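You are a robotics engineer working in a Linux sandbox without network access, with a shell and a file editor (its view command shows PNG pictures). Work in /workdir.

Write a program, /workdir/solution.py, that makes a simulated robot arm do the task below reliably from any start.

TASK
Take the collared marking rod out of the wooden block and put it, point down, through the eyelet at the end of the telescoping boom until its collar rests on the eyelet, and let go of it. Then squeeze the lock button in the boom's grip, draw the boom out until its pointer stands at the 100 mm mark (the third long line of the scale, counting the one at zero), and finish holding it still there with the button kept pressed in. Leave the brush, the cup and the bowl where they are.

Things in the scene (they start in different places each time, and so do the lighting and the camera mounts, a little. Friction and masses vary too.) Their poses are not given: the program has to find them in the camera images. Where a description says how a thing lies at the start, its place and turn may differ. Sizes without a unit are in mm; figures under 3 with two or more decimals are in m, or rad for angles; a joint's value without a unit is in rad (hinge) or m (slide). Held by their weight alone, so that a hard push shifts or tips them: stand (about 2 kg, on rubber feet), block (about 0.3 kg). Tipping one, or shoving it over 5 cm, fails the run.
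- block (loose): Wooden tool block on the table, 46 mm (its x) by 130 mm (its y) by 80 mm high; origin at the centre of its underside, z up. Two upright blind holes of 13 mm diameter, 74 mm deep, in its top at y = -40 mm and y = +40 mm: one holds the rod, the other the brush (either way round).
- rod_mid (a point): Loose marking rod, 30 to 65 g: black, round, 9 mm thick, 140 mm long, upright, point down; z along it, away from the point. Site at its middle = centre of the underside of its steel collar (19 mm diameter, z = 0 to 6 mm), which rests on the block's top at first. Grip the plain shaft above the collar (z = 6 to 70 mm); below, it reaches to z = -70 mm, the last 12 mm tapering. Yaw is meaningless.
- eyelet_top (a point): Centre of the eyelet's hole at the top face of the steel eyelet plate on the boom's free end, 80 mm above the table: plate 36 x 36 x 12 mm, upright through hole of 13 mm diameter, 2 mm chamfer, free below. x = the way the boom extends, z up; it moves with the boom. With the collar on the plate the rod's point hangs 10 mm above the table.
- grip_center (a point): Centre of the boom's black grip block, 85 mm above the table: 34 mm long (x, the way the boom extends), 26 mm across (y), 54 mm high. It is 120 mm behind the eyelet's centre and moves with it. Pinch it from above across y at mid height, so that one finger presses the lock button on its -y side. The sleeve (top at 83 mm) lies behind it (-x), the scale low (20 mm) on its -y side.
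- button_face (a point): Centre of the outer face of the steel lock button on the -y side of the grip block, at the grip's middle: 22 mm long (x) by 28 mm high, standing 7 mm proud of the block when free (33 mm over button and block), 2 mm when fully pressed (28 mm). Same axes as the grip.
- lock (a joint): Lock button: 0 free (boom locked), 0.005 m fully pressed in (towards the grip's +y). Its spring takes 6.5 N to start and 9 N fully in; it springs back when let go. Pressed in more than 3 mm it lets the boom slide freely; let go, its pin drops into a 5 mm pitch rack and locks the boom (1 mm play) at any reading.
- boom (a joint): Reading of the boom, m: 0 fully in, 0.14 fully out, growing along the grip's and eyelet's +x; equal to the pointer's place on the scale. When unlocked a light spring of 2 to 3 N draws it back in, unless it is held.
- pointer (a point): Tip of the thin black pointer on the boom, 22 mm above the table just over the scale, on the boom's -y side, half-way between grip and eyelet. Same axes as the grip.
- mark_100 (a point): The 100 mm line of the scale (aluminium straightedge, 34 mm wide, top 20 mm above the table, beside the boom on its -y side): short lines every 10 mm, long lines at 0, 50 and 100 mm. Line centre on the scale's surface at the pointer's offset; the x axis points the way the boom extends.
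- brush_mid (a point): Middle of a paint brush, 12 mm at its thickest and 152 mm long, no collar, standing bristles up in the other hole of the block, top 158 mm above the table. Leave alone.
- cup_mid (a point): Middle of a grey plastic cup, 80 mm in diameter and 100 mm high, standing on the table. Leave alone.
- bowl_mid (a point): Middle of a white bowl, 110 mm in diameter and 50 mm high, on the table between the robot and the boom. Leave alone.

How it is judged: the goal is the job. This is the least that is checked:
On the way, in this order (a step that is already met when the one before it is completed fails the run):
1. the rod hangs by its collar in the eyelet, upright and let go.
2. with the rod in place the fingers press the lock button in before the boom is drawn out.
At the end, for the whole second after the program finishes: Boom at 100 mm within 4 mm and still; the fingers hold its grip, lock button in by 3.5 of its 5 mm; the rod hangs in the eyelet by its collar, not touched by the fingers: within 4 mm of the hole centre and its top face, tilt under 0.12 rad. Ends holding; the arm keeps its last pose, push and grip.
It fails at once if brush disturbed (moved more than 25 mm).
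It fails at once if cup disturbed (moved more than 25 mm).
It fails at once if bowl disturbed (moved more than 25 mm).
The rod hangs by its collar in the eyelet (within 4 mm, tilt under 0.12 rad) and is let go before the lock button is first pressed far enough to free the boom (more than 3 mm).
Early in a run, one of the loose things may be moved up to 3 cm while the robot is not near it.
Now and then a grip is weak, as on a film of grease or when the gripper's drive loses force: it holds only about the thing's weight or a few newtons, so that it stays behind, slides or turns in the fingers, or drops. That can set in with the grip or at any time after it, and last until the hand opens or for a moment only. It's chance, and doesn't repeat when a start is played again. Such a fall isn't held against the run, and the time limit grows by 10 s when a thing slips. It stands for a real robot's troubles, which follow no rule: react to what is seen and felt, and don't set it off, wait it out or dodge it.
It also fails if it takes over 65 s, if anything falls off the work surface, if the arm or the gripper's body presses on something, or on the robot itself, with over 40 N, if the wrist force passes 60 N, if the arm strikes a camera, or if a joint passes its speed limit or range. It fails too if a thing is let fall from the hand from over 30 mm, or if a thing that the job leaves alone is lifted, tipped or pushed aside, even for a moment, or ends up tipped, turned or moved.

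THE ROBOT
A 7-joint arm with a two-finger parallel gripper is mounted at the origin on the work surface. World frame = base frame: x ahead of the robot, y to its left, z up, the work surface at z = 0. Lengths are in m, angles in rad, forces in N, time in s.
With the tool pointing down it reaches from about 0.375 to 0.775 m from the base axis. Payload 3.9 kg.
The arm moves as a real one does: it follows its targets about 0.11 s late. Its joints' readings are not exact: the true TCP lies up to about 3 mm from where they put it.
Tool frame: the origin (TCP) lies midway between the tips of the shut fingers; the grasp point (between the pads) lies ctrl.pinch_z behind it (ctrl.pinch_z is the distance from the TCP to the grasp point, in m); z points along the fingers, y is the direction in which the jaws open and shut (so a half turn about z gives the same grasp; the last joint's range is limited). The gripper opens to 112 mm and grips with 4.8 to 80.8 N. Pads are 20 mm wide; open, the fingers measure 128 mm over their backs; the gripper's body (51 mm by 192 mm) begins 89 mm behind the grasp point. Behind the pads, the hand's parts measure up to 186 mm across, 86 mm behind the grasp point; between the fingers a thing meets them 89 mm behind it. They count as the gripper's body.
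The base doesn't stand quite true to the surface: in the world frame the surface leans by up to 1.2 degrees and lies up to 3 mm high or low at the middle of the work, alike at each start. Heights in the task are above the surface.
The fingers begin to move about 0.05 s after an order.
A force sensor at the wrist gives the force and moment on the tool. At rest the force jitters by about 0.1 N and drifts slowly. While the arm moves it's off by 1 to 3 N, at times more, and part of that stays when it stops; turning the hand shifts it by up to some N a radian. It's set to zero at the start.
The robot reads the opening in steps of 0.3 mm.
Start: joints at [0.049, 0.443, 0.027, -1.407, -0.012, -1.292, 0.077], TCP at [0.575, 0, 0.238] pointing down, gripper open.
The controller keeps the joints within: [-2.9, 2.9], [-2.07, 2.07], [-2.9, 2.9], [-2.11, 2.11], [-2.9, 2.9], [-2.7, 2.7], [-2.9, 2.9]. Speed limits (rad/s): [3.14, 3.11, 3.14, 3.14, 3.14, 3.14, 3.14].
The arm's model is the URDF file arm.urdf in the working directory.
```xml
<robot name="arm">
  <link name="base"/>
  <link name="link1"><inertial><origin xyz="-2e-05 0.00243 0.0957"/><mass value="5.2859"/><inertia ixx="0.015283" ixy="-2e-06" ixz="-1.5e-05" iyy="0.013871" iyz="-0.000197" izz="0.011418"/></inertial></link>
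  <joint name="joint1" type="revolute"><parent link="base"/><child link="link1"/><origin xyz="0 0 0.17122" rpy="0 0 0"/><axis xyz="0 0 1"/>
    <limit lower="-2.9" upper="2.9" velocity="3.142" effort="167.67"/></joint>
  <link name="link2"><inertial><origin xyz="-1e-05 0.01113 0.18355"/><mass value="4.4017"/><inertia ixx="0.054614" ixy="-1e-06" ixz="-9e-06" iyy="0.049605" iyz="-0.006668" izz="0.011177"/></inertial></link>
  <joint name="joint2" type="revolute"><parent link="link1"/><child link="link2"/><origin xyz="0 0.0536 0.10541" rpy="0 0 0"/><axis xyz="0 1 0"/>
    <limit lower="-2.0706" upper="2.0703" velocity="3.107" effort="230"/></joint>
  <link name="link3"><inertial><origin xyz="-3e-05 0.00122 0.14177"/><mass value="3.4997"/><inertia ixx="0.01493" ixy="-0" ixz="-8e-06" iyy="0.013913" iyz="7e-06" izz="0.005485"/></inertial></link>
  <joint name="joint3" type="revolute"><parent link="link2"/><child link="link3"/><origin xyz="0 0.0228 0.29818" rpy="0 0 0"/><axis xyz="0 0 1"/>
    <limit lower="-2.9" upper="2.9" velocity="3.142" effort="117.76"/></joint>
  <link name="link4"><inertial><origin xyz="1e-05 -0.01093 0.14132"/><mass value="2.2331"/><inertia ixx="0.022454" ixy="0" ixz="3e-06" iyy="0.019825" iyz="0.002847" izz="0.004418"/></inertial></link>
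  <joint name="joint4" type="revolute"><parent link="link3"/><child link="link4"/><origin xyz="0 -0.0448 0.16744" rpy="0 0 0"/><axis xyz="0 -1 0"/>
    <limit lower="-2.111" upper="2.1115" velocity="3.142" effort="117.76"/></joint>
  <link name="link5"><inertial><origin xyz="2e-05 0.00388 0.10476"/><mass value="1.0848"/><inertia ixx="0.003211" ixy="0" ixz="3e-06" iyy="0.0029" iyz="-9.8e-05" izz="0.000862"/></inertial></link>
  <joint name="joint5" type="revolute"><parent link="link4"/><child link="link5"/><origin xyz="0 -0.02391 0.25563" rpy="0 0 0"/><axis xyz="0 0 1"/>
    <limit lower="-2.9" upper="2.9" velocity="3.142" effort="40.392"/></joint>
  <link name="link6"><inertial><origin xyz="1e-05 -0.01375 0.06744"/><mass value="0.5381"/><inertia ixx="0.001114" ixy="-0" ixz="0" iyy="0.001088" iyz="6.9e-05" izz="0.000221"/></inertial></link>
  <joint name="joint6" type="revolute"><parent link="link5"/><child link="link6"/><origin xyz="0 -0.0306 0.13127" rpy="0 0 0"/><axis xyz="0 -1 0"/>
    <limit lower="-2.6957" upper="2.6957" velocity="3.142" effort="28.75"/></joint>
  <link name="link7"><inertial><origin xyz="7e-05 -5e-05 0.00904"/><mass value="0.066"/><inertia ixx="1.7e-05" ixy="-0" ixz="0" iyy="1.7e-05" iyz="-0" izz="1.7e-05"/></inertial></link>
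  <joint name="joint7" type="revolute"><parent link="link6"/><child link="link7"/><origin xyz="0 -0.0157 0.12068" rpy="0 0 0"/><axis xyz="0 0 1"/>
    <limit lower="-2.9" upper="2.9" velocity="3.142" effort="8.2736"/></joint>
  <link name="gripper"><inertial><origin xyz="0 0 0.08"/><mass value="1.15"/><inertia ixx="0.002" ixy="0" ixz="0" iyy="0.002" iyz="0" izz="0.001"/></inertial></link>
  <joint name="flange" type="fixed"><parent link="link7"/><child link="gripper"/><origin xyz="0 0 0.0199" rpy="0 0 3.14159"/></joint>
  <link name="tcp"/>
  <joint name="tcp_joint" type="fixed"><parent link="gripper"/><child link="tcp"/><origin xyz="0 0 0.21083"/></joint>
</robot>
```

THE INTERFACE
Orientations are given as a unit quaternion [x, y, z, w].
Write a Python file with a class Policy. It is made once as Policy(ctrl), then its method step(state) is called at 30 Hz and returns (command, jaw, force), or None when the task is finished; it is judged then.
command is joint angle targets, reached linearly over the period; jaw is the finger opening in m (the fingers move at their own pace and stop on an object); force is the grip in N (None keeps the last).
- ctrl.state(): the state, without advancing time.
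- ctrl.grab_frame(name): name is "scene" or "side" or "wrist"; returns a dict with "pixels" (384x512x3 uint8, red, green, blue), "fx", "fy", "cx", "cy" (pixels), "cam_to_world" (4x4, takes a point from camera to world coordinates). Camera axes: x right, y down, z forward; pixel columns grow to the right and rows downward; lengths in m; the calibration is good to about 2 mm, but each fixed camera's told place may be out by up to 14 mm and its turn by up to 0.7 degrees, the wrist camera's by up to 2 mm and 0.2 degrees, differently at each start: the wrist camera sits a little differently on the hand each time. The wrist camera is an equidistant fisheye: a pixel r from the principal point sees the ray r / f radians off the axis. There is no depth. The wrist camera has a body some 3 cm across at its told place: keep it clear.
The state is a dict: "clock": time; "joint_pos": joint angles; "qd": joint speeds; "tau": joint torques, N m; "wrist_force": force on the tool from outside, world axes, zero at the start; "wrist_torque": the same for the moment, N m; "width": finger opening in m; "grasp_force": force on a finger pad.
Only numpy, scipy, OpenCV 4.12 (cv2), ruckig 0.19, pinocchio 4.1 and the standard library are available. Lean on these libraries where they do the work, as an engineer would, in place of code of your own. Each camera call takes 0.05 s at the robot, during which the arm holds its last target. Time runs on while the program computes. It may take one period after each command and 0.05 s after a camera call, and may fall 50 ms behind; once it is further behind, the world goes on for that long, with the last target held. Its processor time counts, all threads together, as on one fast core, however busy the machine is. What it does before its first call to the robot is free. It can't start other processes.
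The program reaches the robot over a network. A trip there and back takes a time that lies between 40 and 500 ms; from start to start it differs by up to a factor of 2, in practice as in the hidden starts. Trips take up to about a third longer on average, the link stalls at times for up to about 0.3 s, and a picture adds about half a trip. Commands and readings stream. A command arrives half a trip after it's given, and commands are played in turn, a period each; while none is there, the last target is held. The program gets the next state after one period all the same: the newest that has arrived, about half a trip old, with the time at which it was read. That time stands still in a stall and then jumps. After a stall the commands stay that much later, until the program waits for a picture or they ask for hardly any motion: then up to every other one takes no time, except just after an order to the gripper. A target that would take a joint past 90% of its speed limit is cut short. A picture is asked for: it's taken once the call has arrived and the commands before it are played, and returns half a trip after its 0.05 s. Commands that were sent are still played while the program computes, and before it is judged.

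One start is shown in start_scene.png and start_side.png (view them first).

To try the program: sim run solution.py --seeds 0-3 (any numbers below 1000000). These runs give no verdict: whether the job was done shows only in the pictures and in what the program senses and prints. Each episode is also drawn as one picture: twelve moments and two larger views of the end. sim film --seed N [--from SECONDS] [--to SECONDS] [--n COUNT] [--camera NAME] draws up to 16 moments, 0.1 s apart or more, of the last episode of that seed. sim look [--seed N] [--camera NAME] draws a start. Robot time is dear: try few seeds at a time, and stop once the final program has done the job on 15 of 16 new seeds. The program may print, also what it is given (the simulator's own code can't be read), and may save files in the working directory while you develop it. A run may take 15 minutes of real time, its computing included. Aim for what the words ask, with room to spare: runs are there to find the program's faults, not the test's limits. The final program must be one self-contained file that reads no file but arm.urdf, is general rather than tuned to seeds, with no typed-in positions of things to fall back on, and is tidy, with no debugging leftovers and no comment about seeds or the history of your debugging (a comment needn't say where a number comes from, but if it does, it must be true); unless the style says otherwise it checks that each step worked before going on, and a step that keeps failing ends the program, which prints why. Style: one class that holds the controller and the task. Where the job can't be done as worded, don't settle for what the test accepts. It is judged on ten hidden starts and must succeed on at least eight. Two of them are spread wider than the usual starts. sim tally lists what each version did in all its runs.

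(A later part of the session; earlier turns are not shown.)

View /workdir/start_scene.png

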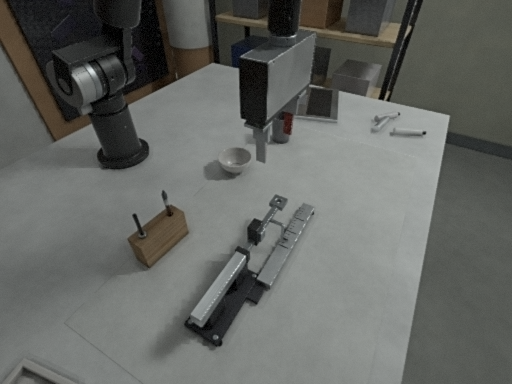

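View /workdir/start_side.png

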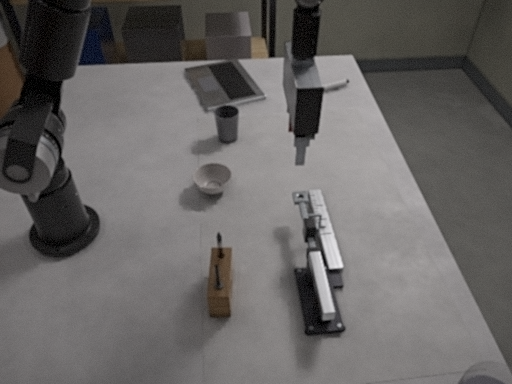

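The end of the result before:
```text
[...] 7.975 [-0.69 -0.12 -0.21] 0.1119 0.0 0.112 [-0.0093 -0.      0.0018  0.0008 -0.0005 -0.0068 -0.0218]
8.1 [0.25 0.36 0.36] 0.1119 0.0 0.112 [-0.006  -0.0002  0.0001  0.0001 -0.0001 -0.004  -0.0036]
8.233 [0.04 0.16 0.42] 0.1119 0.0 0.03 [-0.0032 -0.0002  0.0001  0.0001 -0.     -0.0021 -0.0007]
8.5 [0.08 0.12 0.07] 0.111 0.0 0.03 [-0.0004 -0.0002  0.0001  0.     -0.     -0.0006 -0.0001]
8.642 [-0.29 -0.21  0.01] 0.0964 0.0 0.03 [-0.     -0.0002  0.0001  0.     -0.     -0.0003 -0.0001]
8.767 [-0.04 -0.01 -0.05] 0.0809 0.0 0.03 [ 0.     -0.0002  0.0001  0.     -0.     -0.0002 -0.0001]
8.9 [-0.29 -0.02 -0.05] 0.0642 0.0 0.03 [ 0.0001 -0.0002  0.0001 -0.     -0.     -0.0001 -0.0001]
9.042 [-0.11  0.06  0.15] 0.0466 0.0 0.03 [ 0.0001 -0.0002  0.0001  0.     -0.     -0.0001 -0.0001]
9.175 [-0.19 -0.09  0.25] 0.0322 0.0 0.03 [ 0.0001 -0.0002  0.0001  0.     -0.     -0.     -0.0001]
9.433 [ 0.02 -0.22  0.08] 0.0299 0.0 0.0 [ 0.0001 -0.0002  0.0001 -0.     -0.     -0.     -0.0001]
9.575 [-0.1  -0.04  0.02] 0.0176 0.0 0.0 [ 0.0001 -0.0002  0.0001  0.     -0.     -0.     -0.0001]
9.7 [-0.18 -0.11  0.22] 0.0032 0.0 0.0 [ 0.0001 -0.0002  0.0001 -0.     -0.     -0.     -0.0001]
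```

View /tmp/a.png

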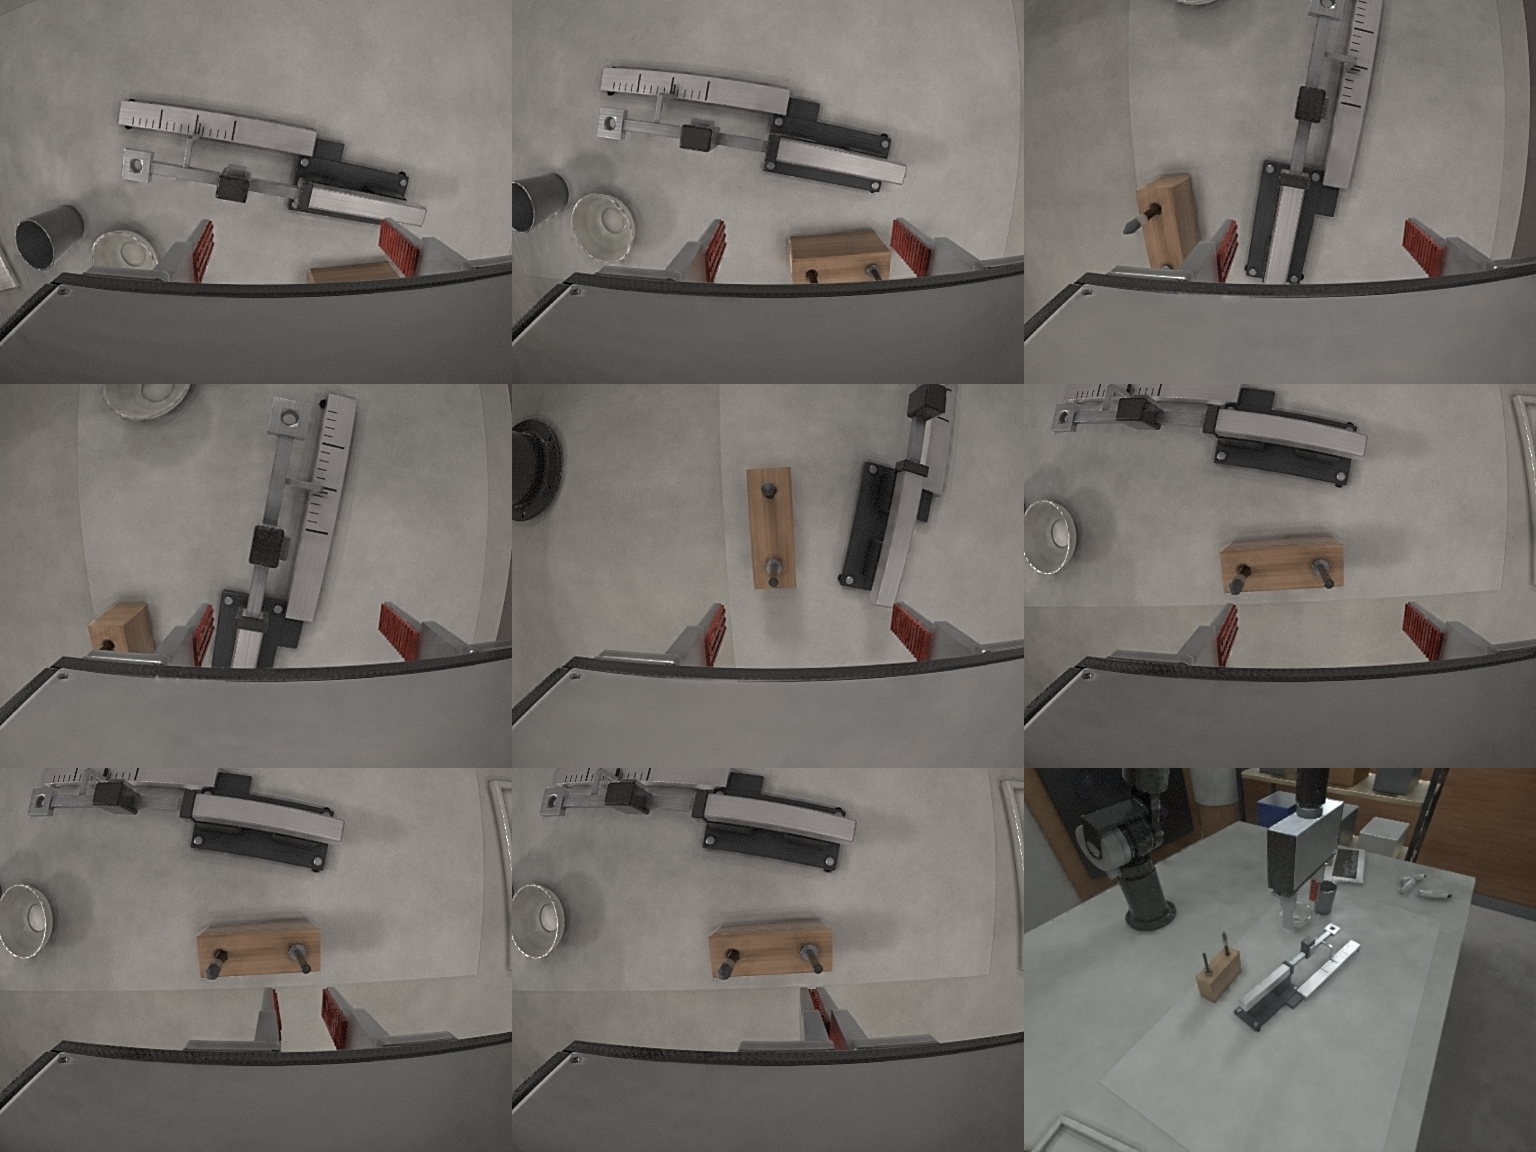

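```bash
cd /workdir; cat > dev/u.py <<'EOF'
import pickle,glob,cv2,numpy as np
np.set_printoptions(precision=4, suppress=True, linewidth=160)
def proj(f,P):
    T=np.asarray(f['cam_to_world']); c=(P-T[:3,3])@T[:3,:3]
    if f['name']=='wrist':
        r=np.hypot(c[...,0],c[...,1])+1e-12; k=np.arctan2(r,c[...,2])/r
    else: k=1/c[...,2]
    return np.stack([f['cx']+f['fx']*k*c[...,0],f['cy']+f['fy']*k*c[...,1]],-1)
def rect(f,c,yaw,xr,yr,z,res):
    X,Y=np.meshgrid(np.arange(*xr,res),np.arange(yr[1],yr[0],-res))
    P=np.stack([c[0]+np.cos(yaw)*X-np.sin(yaw)*Y,c[1]+np.sin(yaw)*X+np.cos(yaw)*Y,0*X+z],-1)
    return cv2.remap(f['pixels'][...,::-1].copy(),proj(f,P).astype('f4'),None,cv2.INTER_CUBIC)
EOF
cd dev; python -c "
from u import *
F,L=pickle.load(open(glob.glob('../data/survey*')[0],'rb'))
I=[cv2.resize(F[5]['pixels'][0:290,200:400,::-1],None,fx=4,fy=4,interpolation=cv2.INTER_CUBIC),None]
a=cv2.resize(F[6]['pixels'][70:215,200:320,::-1],None,fx=5,fy=5,interpolation=cv2.INTER_CUBIC)
b=cv2.resize(F[7]['pixels'][135:222,190:320,::-1],None,fx=5,fy=5,interpolation=cv2.INTER_CUBIC)[:,:600]
cv2.imwrite('/tmp/a.png',np.hstack([I[0],np.vstack([a,b])]))
cv2.imwrite('/tmp/b.png',np.vstack([np.hstack([rect(F[i],(.6,0),1.42,(-.2,.2),(-.1,.05),z,.0005) for z in (.02,.08)]) for i in (2,3,4,5)]))
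"
```

View /tmp/a.png

View /tmp/b.png

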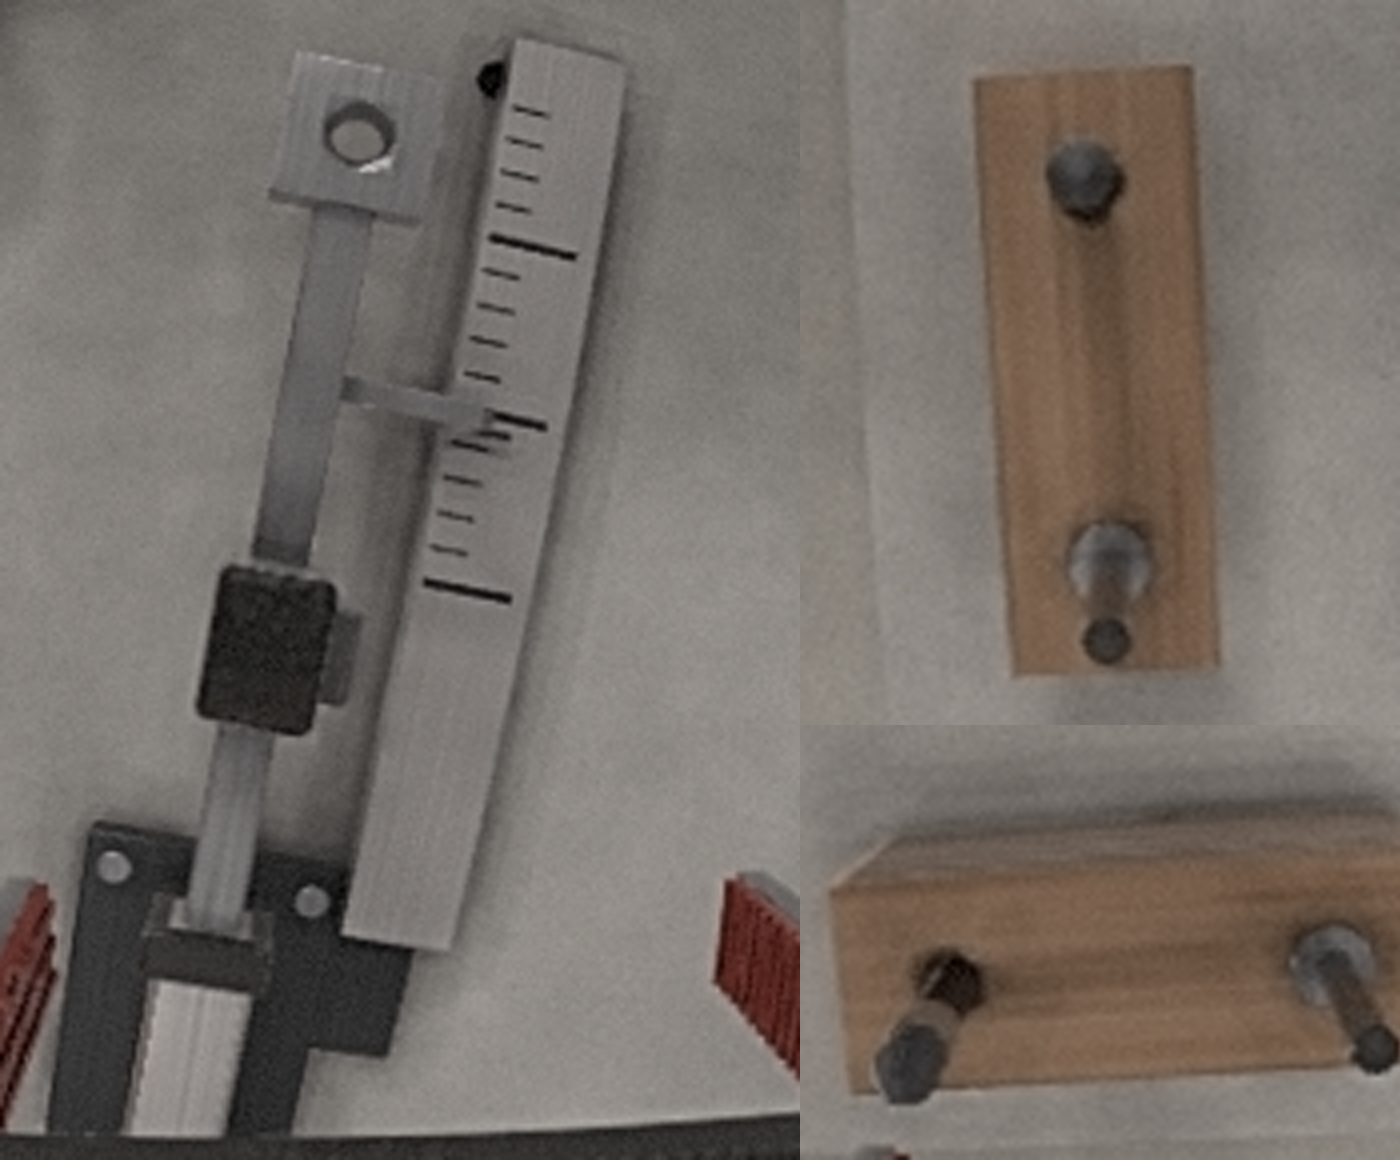

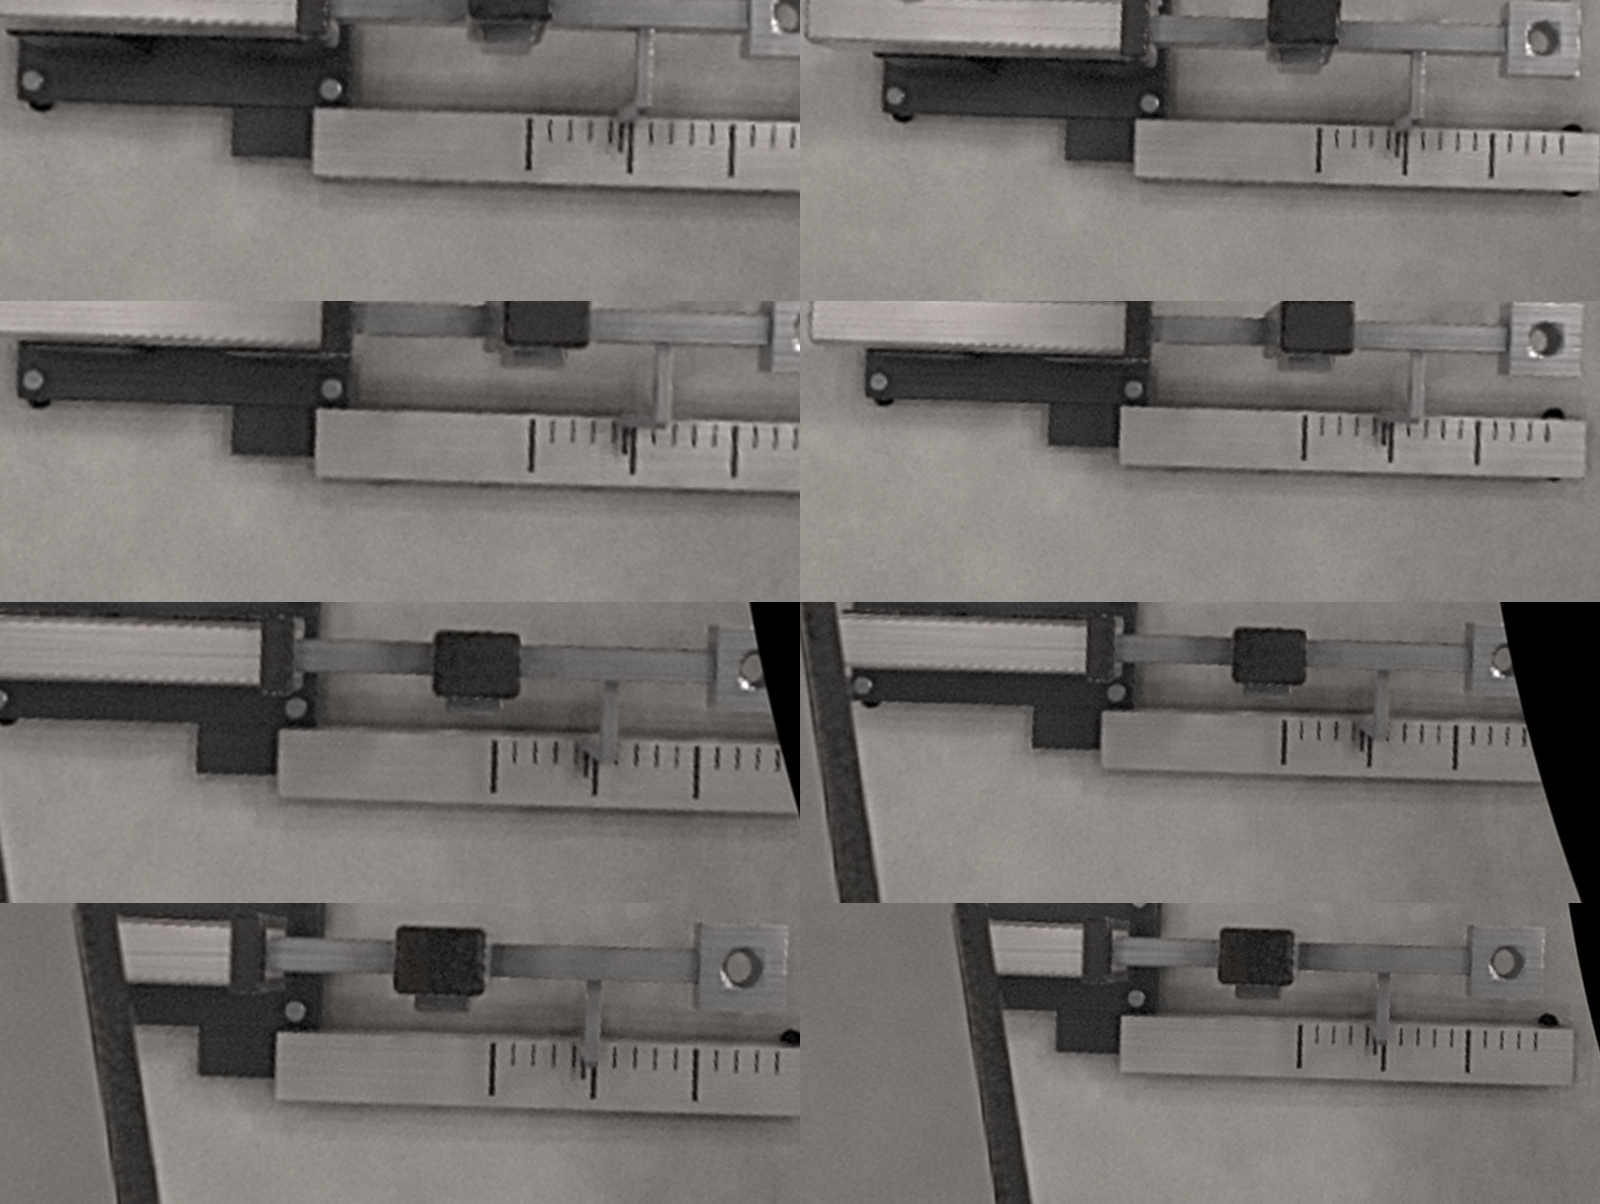

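```bash
cd /workdir/dev; python -c "
from u import *
F,L=pickle.load(open(glob.glob('../data/survey*')[0],'rb'))
cv2.imwrite('/tmp/b.png',np.vstack([np.hstack([rect(F[i],(.55,-.05),1.57,(-.25,.25),(-.15,.2),z,.001) for i in ii]) for z,ii in ((.02,(2,3,4)),(.02,(5,6,7)),(.08,(3,6,7)))]))
"
```

View /tmp/b.png

View /workdir/pics/film_1_0.png

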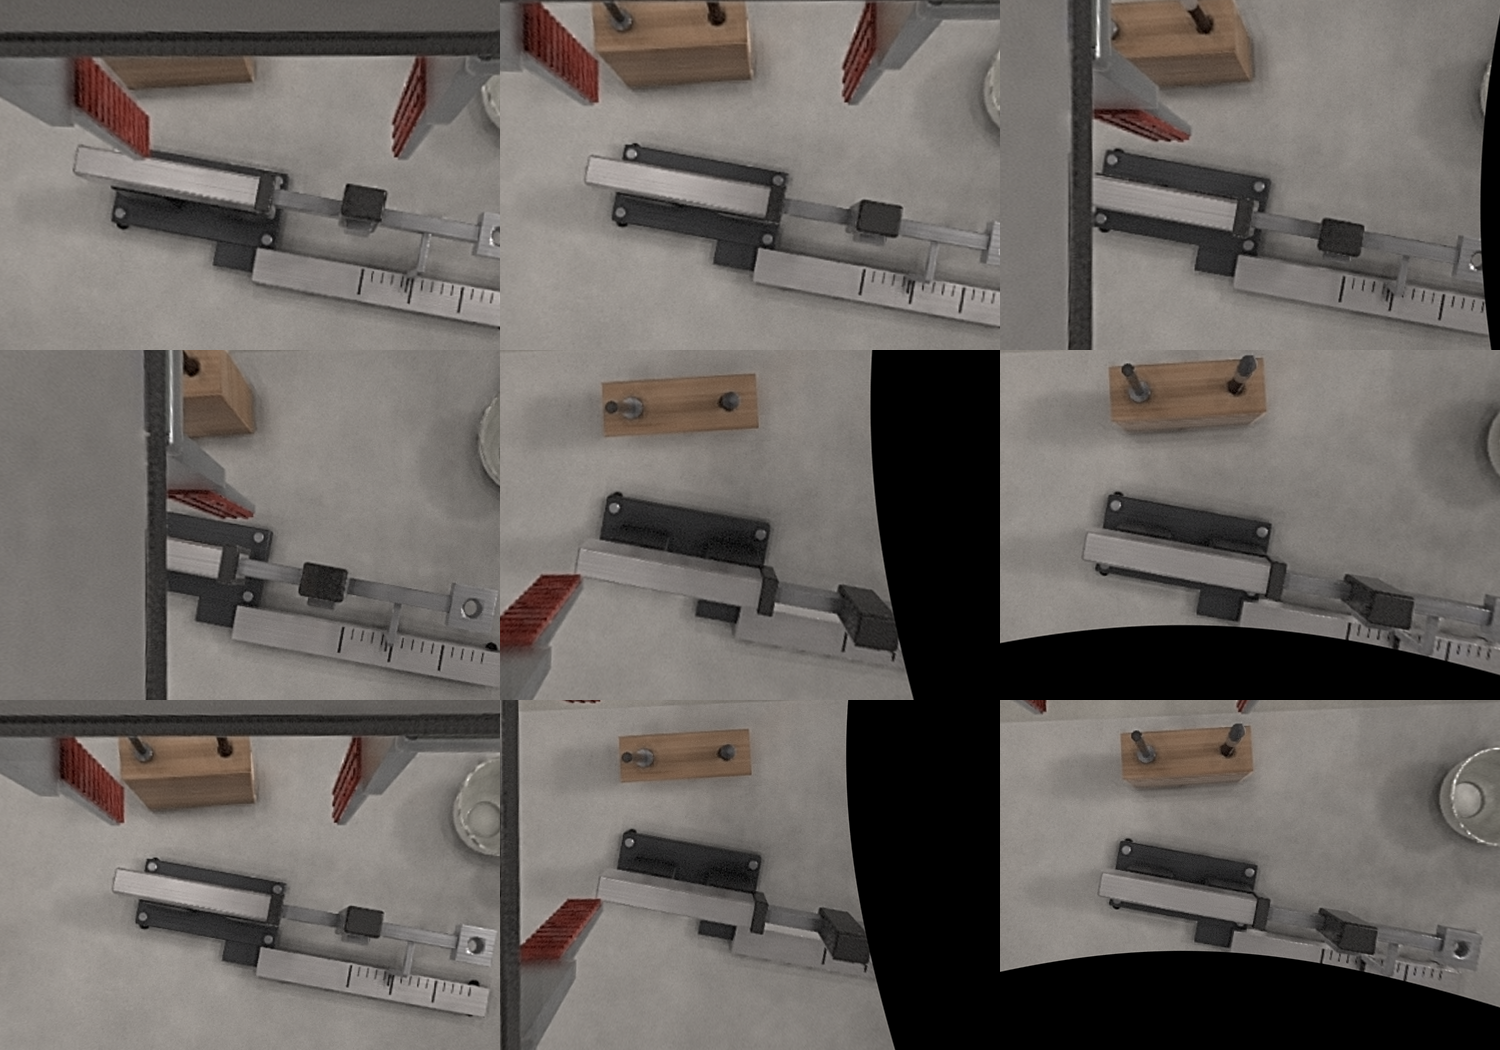

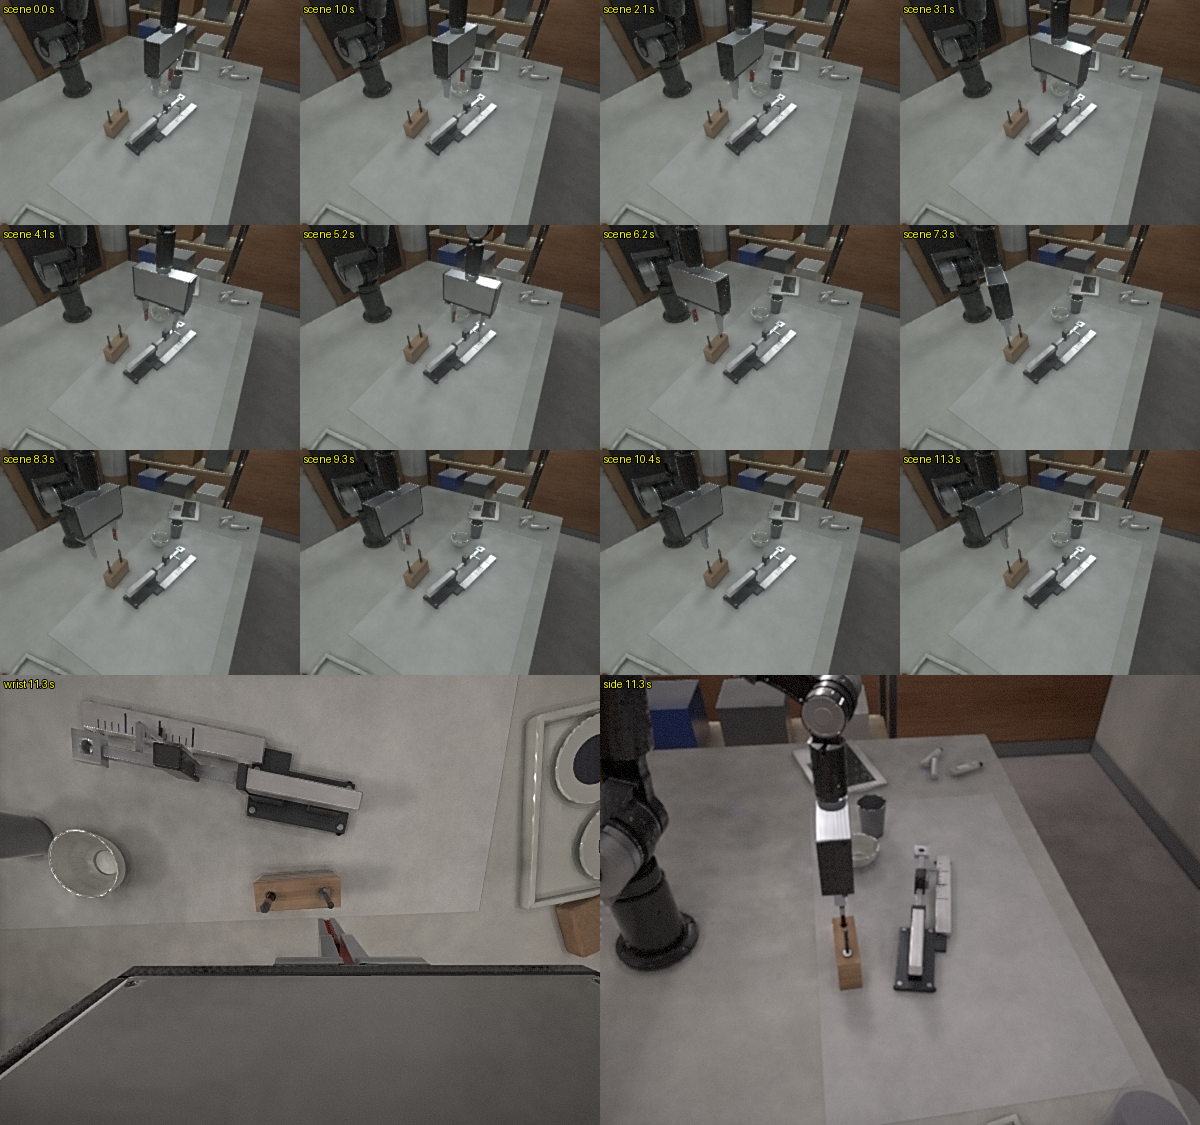

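```bash
cd /workdir/dev; python -c "
from u import *
F,L=pickle.load(open(glob.glob('../data/survey*')[0],'rb'))
out=[]
for i,w in ((7,.112),(8,.03)):
  f=F[i]; K=5
  im=cv2.resize(f['pixels'][205:305,160:460,::-1],None,fx=K,fy=K,interpolation=cv2.INTER_CUBIC)
  for s in (-1,1):
    P=np.array([[x,s*w/2,z] for x in (-.01,.01) for z in (0,-.023,-.04)])
    uv=proj(f,P@f['T'][:3,:3].T+f['T'][:3,3])
    for u in uv: cv2.circle(im,tuple(((u-[160,205]+.5)*K-.5).round().astype(int)),2,(0,255,0),-1)
  out.append(im)
cv2.imwrite('/tmp/a.png',np.vstack(out))
out=[]
for i,z in ((5,.022),(5,.082),(4,.012),(4,.085)):
  im=rect(F[i],(.6,0),1.395,(-.22,.2),(-.1,.035),z,.00025)
  for x in range(0,im.shape[1],40): im[:6 if x%200 else 14,x]=(0,255,0)
  for y in range(20,im.shape[0],40): im[y,:8]=(0,255,0)
  out.append(im)
cv2.imwrite('/tmp/b.png',np.vstack(out[:2]));cv2.imwrite('/tmp/c.png',np.vstack(out[2:]))
"
```

View /tmp/a.png

View /tmp/b.png

View /tmp/c.png

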